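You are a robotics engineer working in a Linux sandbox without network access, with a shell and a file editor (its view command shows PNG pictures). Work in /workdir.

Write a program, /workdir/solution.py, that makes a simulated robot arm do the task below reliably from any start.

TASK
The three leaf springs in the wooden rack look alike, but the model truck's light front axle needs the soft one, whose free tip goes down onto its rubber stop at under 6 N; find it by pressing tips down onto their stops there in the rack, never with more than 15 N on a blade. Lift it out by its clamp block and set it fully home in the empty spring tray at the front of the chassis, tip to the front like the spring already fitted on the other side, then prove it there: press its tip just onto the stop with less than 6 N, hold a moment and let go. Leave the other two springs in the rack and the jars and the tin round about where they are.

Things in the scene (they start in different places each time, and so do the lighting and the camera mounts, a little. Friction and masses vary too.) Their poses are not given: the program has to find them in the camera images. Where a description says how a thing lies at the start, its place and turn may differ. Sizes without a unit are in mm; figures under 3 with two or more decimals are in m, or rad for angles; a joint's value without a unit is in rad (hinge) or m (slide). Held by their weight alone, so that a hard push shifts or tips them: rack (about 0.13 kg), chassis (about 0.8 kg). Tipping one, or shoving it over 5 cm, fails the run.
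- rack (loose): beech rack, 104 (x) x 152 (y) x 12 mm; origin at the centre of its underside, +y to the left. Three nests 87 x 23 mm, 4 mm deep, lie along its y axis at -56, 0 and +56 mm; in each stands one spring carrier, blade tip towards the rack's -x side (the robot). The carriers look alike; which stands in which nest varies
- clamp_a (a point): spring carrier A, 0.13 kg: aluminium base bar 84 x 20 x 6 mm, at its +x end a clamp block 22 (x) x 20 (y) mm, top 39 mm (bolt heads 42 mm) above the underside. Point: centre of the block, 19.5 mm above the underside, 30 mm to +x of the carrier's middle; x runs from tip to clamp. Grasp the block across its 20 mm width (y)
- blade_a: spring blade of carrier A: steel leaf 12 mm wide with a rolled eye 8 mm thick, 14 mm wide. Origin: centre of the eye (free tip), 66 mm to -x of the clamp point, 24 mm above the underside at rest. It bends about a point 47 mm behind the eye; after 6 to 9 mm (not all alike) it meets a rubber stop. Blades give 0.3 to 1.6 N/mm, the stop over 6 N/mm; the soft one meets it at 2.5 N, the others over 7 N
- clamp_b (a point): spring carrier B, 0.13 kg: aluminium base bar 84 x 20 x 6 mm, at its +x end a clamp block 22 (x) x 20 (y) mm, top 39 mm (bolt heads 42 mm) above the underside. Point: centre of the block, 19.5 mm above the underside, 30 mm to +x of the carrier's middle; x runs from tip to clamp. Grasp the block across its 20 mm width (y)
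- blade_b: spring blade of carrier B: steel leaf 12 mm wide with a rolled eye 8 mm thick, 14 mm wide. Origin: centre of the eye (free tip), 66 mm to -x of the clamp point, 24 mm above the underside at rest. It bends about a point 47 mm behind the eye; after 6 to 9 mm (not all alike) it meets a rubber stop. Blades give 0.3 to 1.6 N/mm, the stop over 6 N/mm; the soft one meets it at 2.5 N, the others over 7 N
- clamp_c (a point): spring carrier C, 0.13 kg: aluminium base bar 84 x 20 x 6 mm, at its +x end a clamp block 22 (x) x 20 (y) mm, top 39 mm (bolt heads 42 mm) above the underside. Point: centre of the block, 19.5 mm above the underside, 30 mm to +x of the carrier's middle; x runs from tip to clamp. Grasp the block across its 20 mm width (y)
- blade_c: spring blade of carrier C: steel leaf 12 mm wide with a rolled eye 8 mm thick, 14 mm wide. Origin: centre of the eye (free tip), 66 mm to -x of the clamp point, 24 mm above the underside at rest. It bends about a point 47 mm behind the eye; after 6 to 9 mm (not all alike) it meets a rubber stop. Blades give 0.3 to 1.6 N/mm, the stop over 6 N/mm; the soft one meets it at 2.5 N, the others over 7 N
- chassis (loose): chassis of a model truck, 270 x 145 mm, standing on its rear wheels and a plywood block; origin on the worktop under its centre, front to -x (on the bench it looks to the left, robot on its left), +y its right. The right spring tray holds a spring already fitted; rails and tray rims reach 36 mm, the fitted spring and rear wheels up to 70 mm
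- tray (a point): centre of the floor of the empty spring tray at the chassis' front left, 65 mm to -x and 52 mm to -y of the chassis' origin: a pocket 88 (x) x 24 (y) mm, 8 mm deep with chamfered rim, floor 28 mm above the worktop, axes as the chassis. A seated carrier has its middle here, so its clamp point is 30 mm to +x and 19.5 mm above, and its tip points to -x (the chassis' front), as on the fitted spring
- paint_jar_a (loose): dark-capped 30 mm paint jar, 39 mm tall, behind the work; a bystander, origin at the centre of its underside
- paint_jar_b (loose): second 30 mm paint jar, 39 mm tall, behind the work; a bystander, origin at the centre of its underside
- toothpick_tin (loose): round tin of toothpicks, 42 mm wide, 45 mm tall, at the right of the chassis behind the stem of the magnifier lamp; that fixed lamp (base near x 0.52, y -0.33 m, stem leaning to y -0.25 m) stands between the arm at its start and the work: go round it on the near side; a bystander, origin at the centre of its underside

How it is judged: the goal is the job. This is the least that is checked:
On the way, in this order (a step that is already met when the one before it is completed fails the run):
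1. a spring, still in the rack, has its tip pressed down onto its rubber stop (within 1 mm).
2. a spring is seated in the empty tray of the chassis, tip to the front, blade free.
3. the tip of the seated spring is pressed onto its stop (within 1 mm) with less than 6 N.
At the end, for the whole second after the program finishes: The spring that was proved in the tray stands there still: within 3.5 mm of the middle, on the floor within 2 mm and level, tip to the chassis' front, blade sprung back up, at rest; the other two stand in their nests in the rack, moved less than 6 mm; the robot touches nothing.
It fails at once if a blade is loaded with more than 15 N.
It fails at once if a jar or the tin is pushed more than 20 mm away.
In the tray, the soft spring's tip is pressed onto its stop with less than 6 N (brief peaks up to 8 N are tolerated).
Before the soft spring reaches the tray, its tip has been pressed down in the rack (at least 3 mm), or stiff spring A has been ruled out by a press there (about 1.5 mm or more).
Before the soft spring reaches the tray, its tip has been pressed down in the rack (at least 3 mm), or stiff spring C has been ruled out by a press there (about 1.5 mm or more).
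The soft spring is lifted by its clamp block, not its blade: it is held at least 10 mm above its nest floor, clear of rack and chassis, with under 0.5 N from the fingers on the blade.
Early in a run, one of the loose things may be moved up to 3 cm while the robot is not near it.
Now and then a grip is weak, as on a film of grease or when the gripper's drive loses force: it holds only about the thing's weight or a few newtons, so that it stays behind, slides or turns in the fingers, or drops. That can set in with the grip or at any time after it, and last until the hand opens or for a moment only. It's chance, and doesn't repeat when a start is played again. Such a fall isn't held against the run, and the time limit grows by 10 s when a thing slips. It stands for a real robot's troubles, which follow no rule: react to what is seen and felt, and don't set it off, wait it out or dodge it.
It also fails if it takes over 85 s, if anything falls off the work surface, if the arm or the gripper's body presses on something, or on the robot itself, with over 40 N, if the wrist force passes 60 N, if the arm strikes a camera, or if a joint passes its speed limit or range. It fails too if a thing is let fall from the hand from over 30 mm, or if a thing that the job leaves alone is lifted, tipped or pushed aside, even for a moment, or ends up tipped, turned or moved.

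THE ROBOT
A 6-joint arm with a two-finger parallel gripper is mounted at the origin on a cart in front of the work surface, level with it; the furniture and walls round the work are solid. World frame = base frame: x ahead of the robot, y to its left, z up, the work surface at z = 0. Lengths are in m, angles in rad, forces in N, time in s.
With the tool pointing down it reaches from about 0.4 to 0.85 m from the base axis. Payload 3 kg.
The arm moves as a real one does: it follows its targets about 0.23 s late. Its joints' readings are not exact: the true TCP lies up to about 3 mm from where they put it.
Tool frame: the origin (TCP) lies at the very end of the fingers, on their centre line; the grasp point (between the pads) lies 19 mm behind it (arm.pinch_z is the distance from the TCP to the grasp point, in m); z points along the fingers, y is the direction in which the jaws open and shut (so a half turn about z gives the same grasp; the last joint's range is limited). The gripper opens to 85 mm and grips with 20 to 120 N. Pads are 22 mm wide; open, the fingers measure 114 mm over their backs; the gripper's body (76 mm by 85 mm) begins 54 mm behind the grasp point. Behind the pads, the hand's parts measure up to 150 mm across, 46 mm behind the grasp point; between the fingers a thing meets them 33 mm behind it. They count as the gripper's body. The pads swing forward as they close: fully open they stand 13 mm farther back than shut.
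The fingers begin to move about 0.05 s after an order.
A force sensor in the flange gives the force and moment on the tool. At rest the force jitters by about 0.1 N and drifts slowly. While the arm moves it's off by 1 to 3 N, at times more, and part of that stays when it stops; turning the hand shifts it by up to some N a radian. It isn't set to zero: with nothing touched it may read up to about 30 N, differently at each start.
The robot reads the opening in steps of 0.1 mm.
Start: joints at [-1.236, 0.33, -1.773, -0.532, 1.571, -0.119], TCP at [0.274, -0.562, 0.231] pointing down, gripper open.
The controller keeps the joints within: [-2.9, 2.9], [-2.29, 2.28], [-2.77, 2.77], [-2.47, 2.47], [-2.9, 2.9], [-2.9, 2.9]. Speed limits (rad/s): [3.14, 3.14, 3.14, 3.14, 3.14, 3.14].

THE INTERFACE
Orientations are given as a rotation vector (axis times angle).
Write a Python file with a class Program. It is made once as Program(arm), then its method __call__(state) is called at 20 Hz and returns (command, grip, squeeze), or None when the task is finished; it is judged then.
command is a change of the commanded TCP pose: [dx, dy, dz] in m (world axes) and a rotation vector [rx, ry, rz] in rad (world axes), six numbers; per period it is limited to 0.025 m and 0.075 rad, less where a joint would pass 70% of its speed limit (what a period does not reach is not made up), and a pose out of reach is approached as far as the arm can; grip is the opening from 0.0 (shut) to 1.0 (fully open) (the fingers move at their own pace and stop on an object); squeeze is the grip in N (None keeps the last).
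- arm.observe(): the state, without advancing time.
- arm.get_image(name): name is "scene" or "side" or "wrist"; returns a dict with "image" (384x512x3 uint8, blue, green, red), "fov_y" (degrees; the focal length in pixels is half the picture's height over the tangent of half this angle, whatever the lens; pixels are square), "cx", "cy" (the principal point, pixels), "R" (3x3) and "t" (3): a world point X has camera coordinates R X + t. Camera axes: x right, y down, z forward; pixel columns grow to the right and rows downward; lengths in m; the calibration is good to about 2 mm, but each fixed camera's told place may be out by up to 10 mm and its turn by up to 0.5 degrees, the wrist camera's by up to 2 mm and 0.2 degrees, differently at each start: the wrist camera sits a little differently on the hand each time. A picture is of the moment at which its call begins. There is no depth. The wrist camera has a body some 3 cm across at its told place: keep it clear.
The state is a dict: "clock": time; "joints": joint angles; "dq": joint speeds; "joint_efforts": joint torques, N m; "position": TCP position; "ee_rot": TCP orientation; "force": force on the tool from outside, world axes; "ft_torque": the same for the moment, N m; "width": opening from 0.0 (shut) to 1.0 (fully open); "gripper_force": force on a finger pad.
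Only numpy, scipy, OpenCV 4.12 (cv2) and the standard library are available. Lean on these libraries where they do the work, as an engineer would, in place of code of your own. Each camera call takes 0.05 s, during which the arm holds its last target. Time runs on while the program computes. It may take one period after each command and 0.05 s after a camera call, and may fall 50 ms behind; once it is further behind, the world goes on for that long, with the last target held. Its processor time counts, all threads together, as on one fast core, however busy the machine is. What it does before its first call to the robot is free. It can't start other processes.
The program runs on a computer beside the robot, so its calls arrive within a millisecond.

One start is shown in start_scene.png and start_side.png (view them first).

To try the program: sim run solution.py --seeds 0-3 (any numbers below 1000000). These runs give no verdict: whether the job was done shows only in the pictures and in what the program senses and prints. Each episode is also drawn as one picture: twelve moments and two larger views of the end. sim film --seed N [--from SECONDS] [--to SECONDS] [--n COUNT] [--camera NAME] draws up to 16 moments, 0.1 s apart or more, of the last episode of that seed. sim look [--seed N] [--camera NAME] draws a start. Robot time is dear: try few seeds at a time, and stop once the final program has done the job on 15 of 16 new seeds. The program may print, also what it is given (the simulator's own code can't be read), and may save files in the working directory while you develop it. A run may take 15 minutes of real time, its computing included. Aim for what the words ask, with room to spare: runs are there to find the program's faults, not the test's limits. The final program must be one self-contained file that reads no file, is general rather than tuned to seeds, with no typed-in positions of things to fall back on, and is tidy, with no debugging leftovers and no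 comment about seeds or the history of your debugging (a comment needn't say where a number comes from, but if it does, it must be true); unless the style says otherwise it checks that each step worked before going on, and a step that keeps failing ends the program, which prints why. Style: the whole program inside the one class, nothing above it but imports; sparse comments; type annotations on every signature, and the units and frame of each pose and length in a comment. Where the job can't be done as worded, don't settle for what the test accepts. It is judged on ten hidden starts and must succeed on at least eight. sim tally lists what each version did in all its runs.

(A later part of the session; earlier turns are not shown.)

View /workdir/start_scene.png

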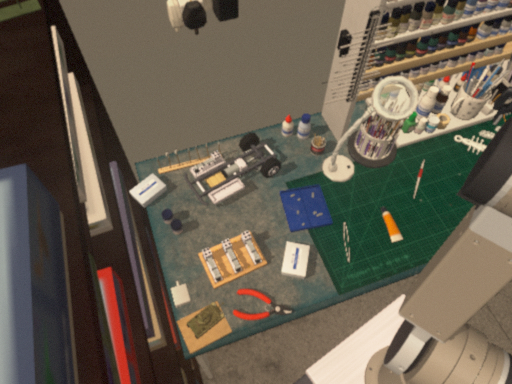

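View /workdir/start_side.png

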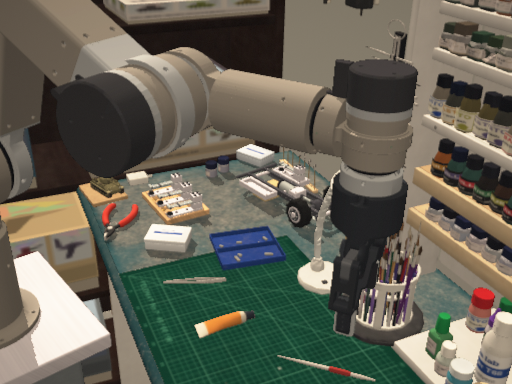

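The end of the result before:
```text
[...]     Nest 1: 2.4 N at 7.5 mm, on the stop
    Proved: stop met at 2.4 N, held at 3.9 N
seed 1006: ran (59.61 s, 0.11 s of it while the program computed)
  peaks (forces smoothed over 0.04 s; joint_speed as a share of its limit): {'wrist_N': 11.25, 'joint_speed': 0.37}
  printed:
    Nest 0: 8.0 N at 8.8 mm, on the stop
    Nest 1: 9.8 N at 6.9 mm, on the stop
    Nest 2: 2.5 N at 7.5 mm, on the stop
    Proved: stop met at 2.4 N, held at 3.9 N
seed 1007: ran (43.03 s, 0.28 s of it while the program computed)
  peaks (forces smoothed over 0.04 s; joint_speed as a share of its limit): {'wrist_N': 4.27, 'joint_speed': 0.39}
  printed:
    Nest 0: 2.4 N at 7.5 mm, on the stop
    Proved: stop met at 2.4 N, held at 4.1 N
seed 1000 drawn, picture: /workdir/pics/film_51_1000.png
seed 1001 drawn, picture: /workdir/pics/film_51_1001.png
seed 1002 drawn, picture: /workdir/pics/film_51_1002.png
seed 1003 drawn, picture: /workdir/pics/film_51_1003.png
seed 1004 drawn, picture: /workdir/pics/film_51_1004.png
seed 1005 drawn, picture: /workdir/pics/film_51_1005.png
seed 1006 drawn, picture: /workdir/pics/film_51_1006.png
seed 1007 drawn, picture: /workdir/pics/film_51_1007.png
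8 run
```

```bash
cd /workdir; sim run solution.py --seeds 1008-1015 | grep -v drawn; python3 - <<'E'
import cv2,glob,numpy as np
for name,rng in (('o.png',range(1000,1008)),('o2.png',range(1008,1016))):
    T=[]
    for s in rng:
        a=cv2.imread(sorted(glob.glob('pics/film_*_%d.png'%s))[-1]); t=np.hstack([a[675:,:600],a[760:1010,700:1033].repeat(2,0).repeat(2,1)[25:475,:400]]); cv2.putText(t,str(s),(5,40),0,1,(0,255,255),2); T.append(t)
    cv2.imwrite(name,np.vstack([np.hstack(T[i:i+2]) for i in range(0,8,2)]))
E
```

View /workdir/o.png

View /workdir/o2.png

```text
seed 1008: ran (60.35 s, 0.05 s of it while the program computed)
  peaks (forces smoothed over 0.04 s; joint_speed as a share of its limit): {'wrist_N': 11.49, 'joint_speed': 0.3}
  printed:
    Nest 0: 8.0 N at 8.8 mm, on the stop
    Nest 1: 9.8 N at 6.9 mm, on the stop
    Nest 2: 2.4 N at 7.5 mm, on the stop
    Proved: stop met at 2.4 N, held at 3.8 N
seed 1009: ran (43.91 s, 0.06 s of it while the program computed)
  peaks (forces smoothed over 0.04 s; joint_speed as a share of its limit): {'wrist_N': 3.99, 'joint_speed': 0.41}
  printed:
    Nest 0: 2.4 N at 7.5 mm, on the stop
    Proved: stop met at 2.4 N, held at 3.9 N
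seed 1010: ran (43.93 s, 0.47 s of it while the program computed)
  peaks (forces smoothed over 0.04 s; joint_speed as a share of its limit): {'wrist_N': 3.89, 'joint_speed': 0.37}
  printed:
    Nest 0: 2.4 N at 7.5 mm, on the stop
    Proved: stop met at 2.4 N, held at 3.8 N
seed 1011: ran (43.13 s, 0.33 s of it while the program computed)
  peaks (forces smoothed over 0.04 s; joint_speed as a share of its limit): {'wrist_N': 3.89, 'joint_speed': 0.41}
  printed:
    Nest 0: 2.4 N at 7.5 mm, on the stop
    Proved: stop met at 2.4 N, held at 3.7 N
seed 1012: ran (50.58 s, 0.18 s of it while the program computed)
  peaks (forces smoothed over 0.04 s; joint_speed as a share of its limit): {'wrist_N': 11.35, 'joint_speed': 0.37}
  printed:
    Nest 0: 9.7 N at 6.9 mm, on the stop
    Nest 1: 2.4 N at 7.6 mm, on the stop
    Proved: stop met at 2.4 N, held at 3.9 N
seed 1013: ran (68.88 s, 0.17 s of it while the program computed)
  peaks (forces smoothed over 0.04 s; joint_speed as a share of its limit): {'wrist_N': 11.29, 'joint_speed': 0.35}
  printed:
    Nest 0: 8.0 N at 8.8 mm, on the stop
    Nest 1: 9.7 N at 6.9 mm, on the stop
    Nest 2: 2.5 N at 7.6 mm, on the stop
    The grip is slipping
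    The spring is not seated: taking it again
    Proved: stop met at 2.4 N, held at 3.9 N
seed 1014: ran (71.68 s, 0.28 s of it while the program computed)
  peaks (forces smoothed over 0.04 s; joint_speed as a share of its limit): {'wrist_N': 9.67, 'joint_speed': 0.38}
  printed:
    Nest 0: 8.0 N at 8.8 mm, on the stop
    Nest 1: 2.4 N at 7.5 mm, on the stop
    The grip is slipping
    The spring is not seated: taking it again
    The grip is slipping
    The spring is not seated: taking it again
    Proved: stop met at 2.4 N, held at 3.9 N
seed 1015: ran (51.21 s, 0.06 s of it while the program computed)
  peaks (forces smoothed over 0.04 s; joint_speed as a share of its limit): {'wrist_N': 9.43, 'joint_speed': 0.39}
  printed:
    Nest 0: 8.0 N at 8.8 mm, on the stop
    Nest 1: 2.4 N at 7.6 mm, on the stop
    Proved: stop met at 2.4 N, held at 3.9 N
8 run
```

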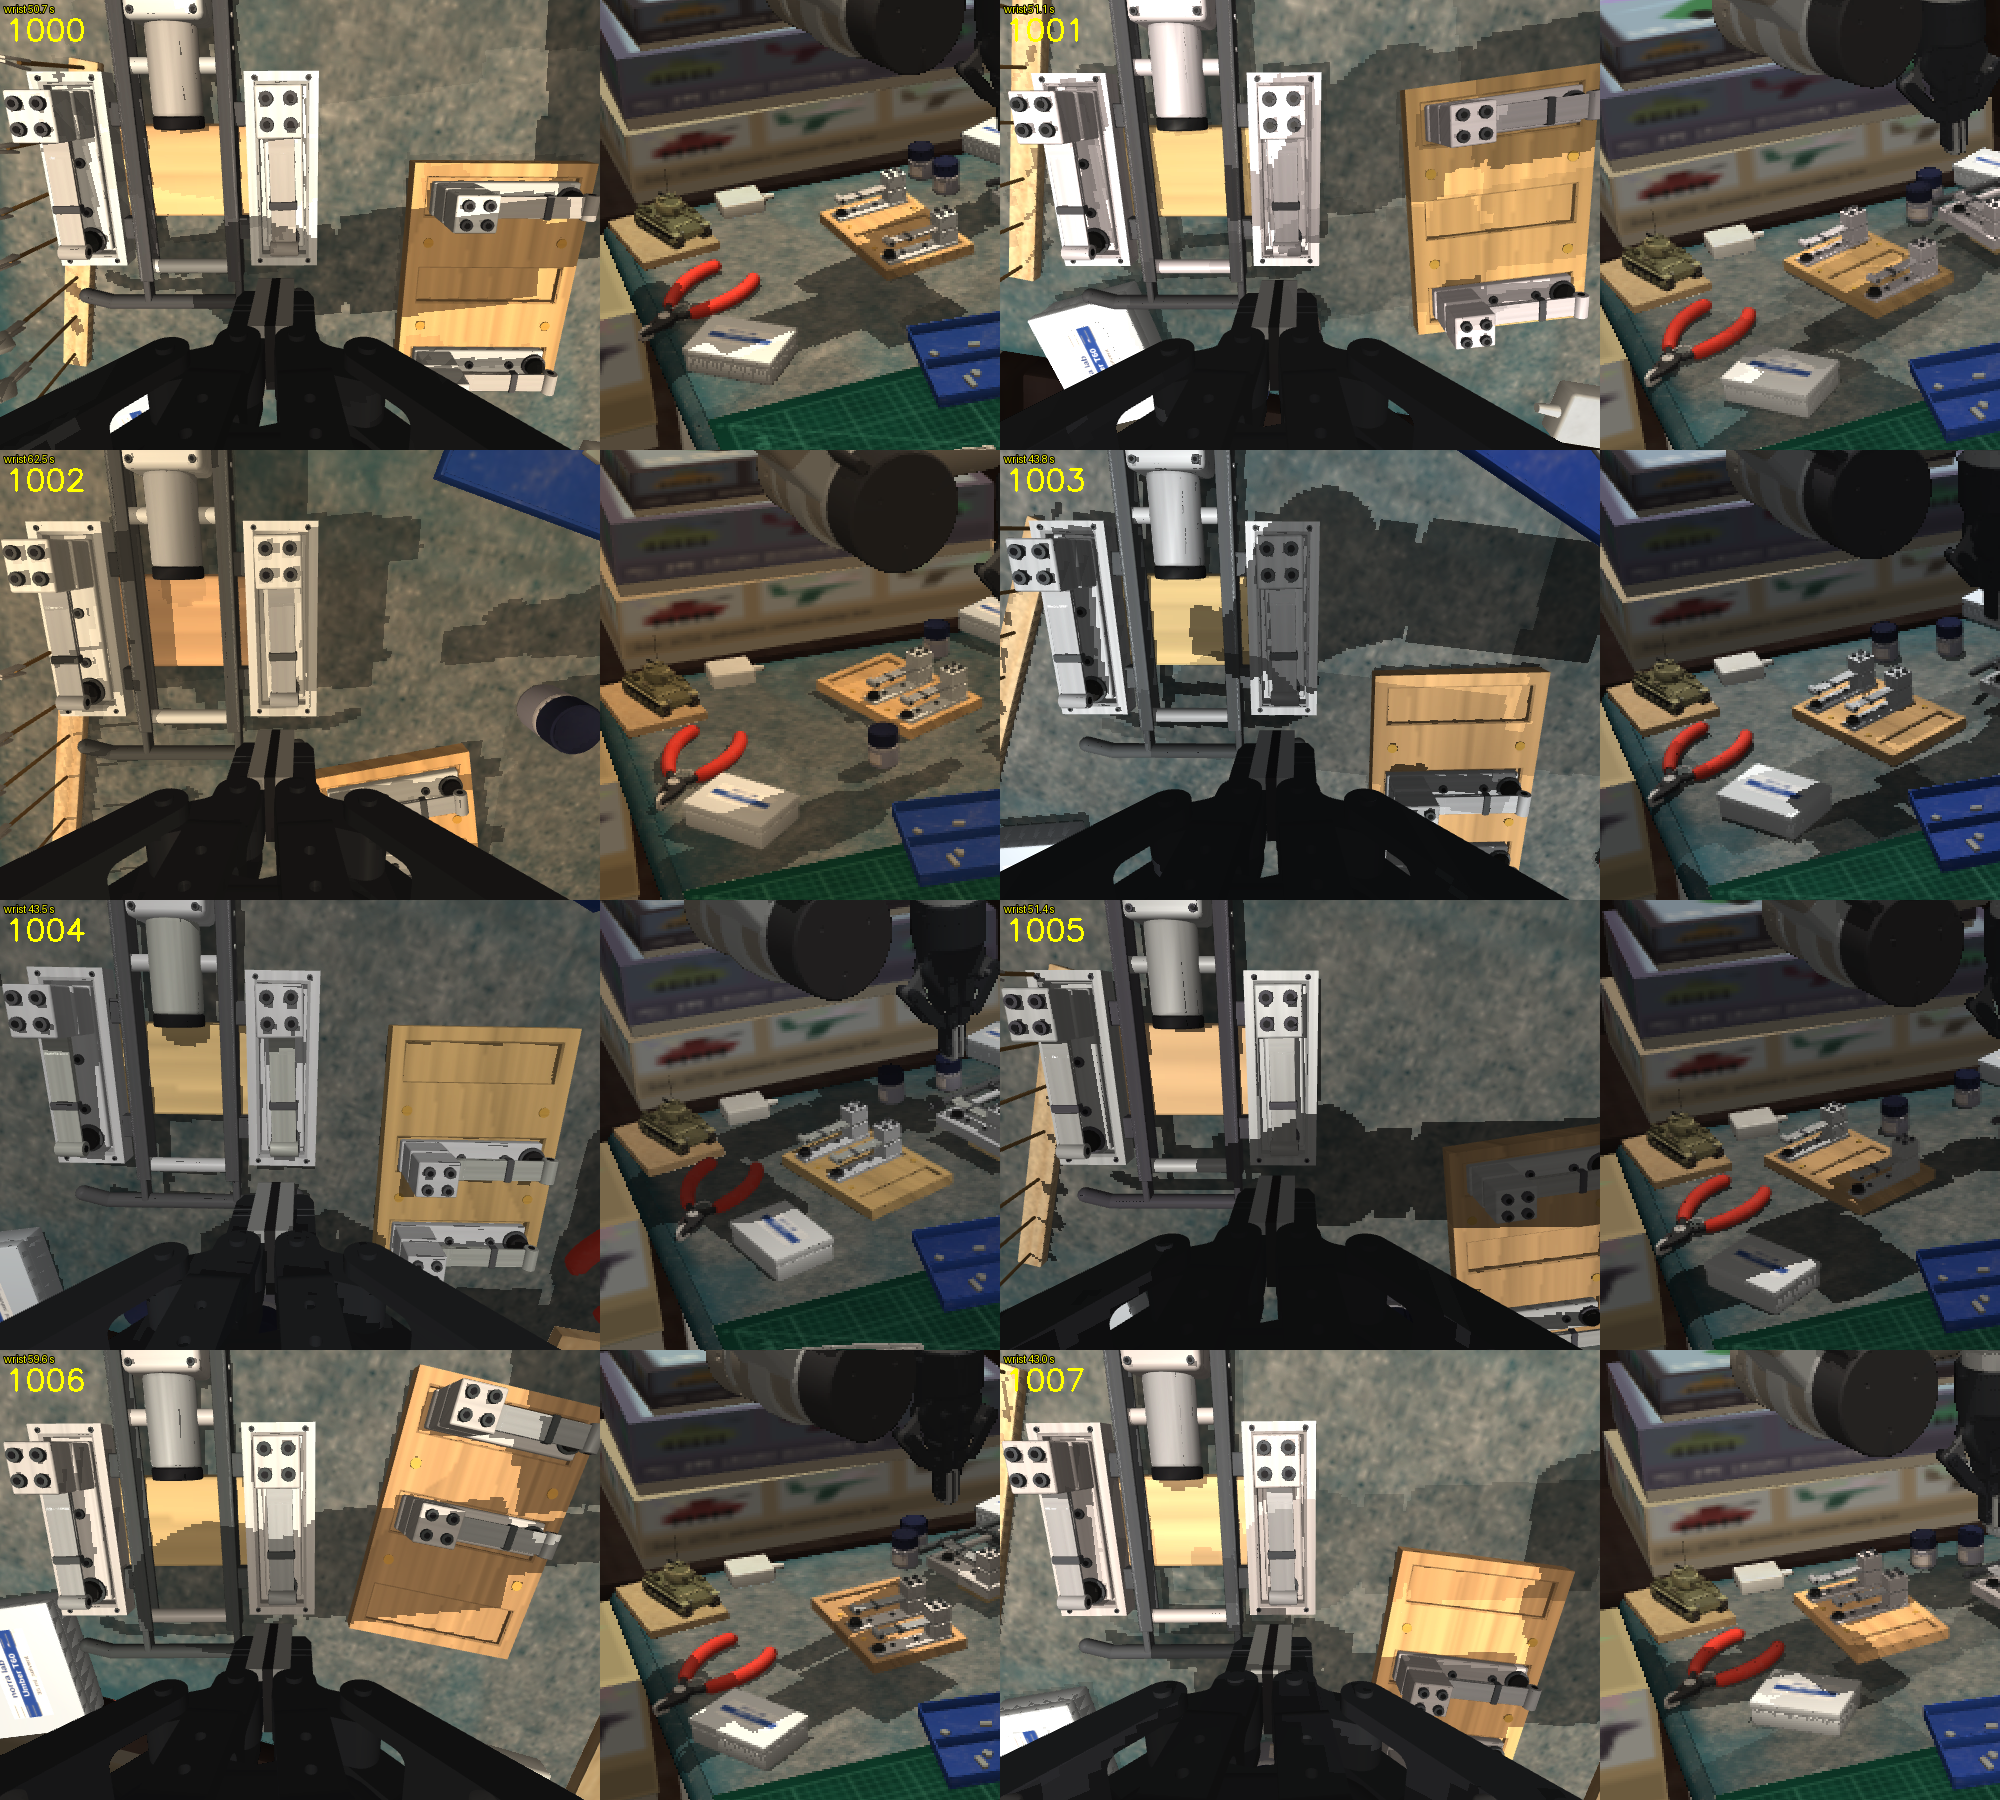

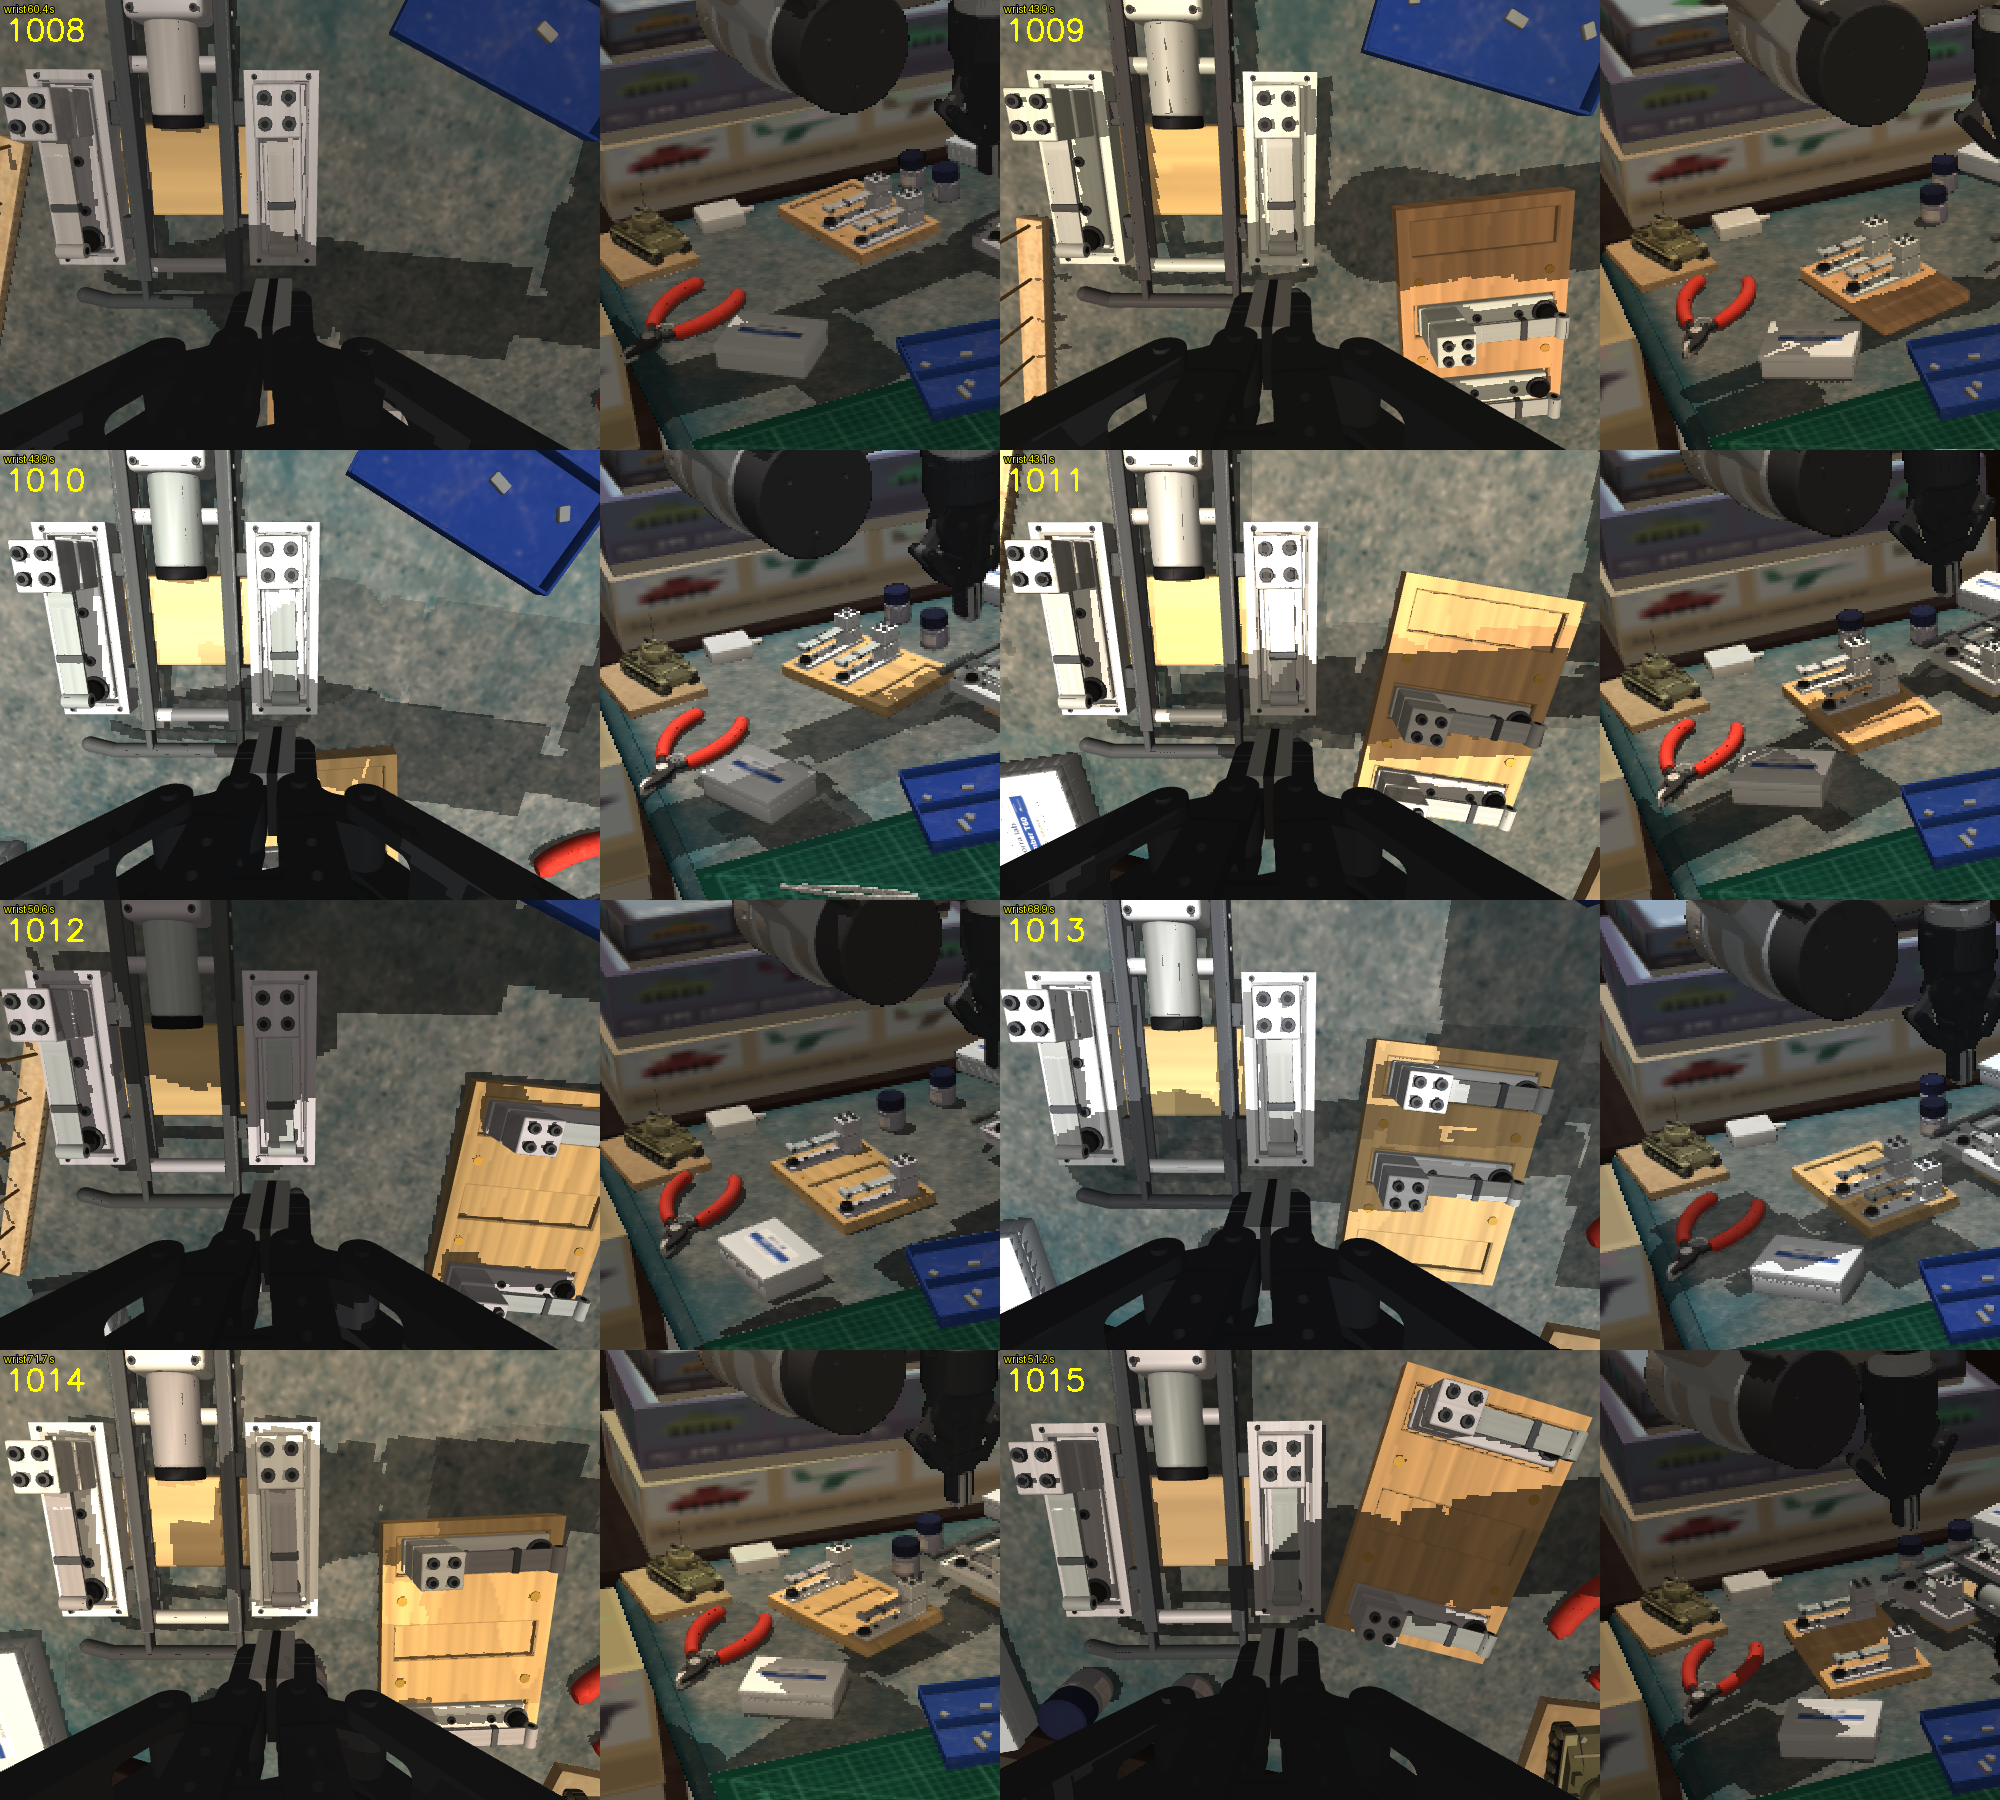

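```bash
cd /workdir; a=$(sim film --seed 1013 --from 37 --to 46 --n 8 --camera wrist | awk '{print $2}'); b=$(sim film --seed 1014 --from 28 --to 48 --n 16 --camera wrist | awk '{print $2}'); python3 -c "
import cv2,numpy as np; a=cv2.imread('$a'); b=cv2.imread('$b'); w=max(a.shape[1],b.shape[1]); cv2.imwrite('o.png',np.vstack([cv2.resize(i,(w,i.shape[0]*w//i.shape[1])) for i in (a,b)]))"; sim tally | tail -8; grep -n -i -E "seed|debug|lambda|pickle|open\(" solution.py; rm -f t.py t[0-9]*.py
```

View /workdir/o.png

```text
version 13, t4.py: 1 runs, on seeds 4; peak wrist force 17 N, highest fall 8 mm, largest shift of a thing to be left alone 0 mm
version 14, t6.py: 1 runs, on seeds 6; peak wrist force 26 N, highest fall 46 mm, largest shift of a thing to be left alone 0 mm
version 15, t4.py: 1 runs, on seeds 4; peak wrist force 4 N, highest fall 0 mm, largest shift of a thing to be left alone 0 mm
version 16, t12.py: 1 runs, on seeds 12; peak wrist force 4 N, highest fall 14 mm, largest shift of a thing to be left alone 0 mm
version 17, t4.py: 1 runs, on seeds 4; peak wrist force 27 N, highest fall 5 mm, largest shift of a thing to be left alone 0 mm
version 18, t14.py: 1 runs, on seeds 14; peak wrist force 4 N, highest fall 9 mm, largest shift of a thing to be left alone 0 mm
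version 19, t.py: 3 runs, on seeds 0,5,11; peak wrist force 11 N, highest fall 0 mm, largest shift of a thing to be left alone 0 mm
version 20, solution.py as it stands: 16 runs, on seeds 1000-1015; peak wrist force 12 N, highest fall 0 mm, largest shift of a thing to be left alone 1 mm
```

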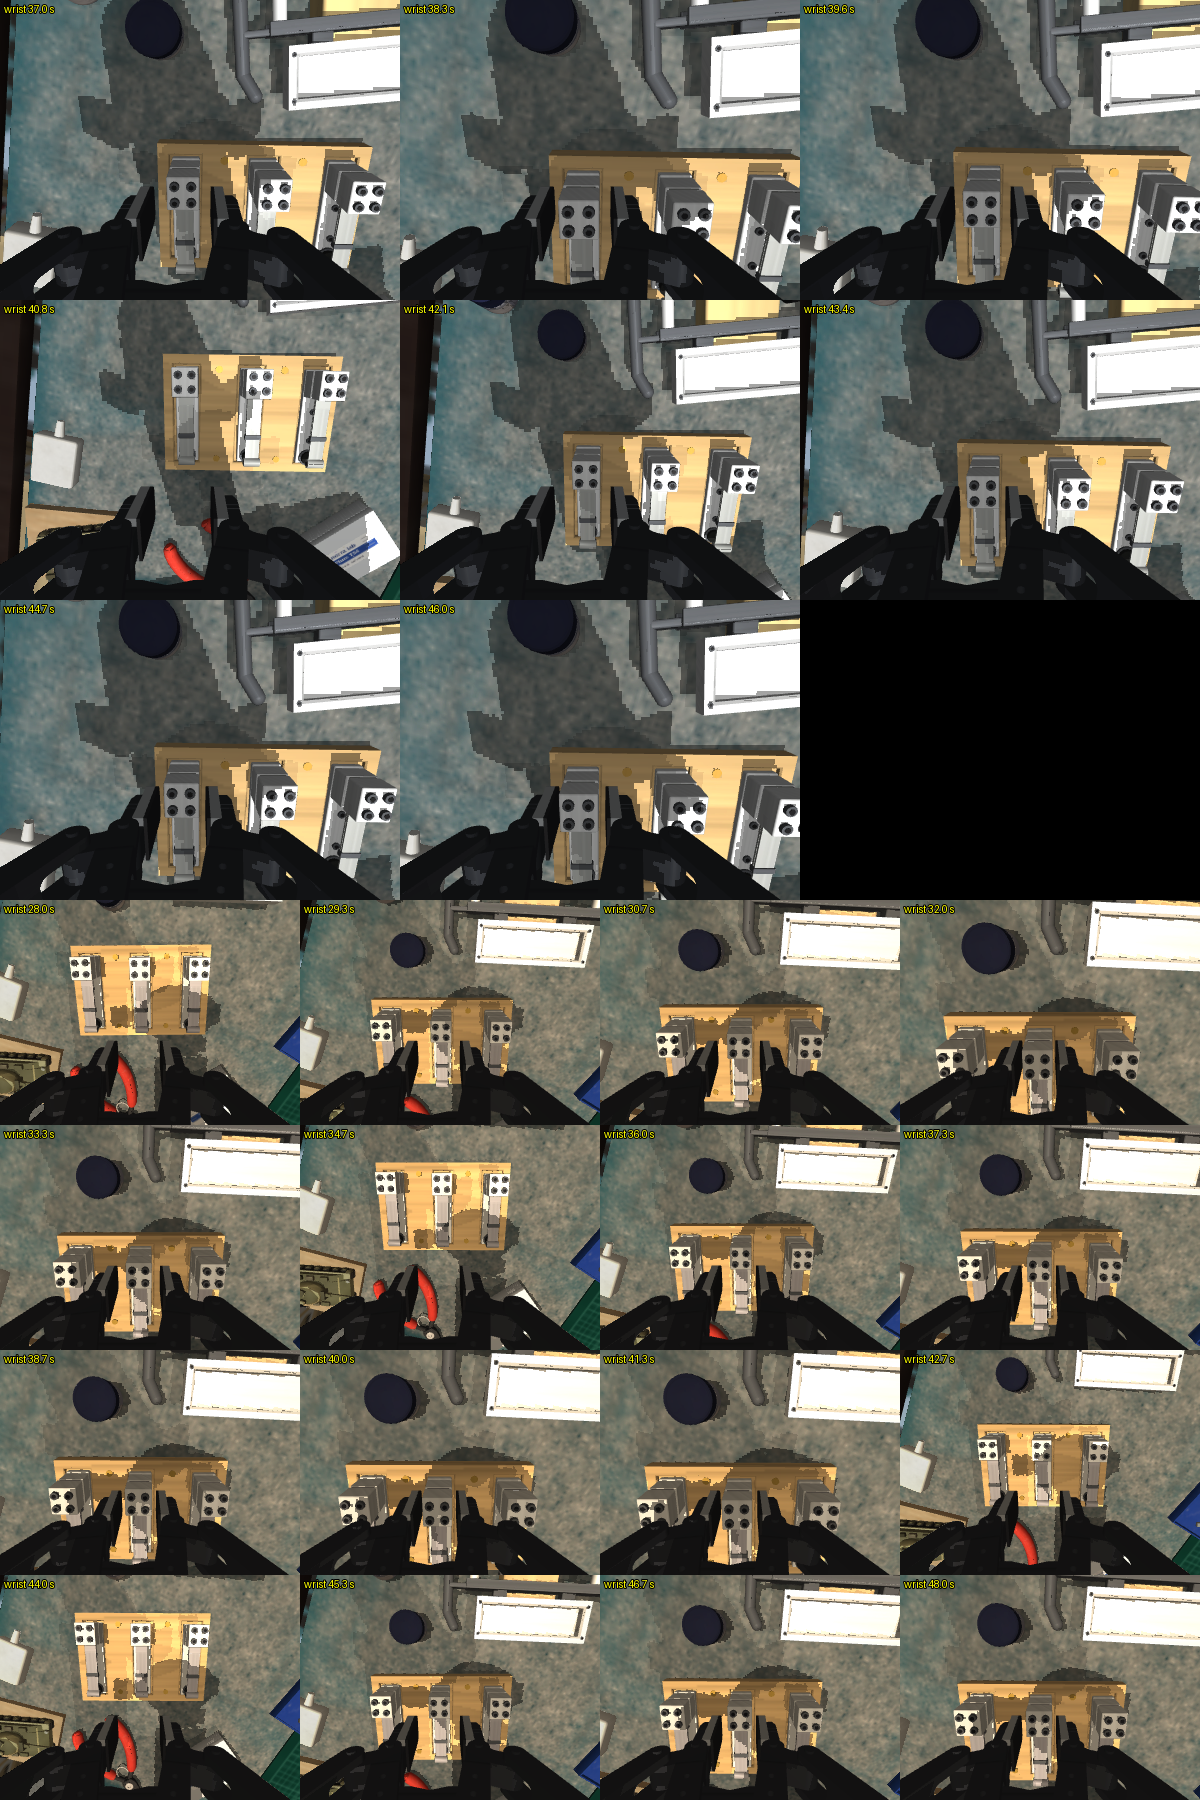

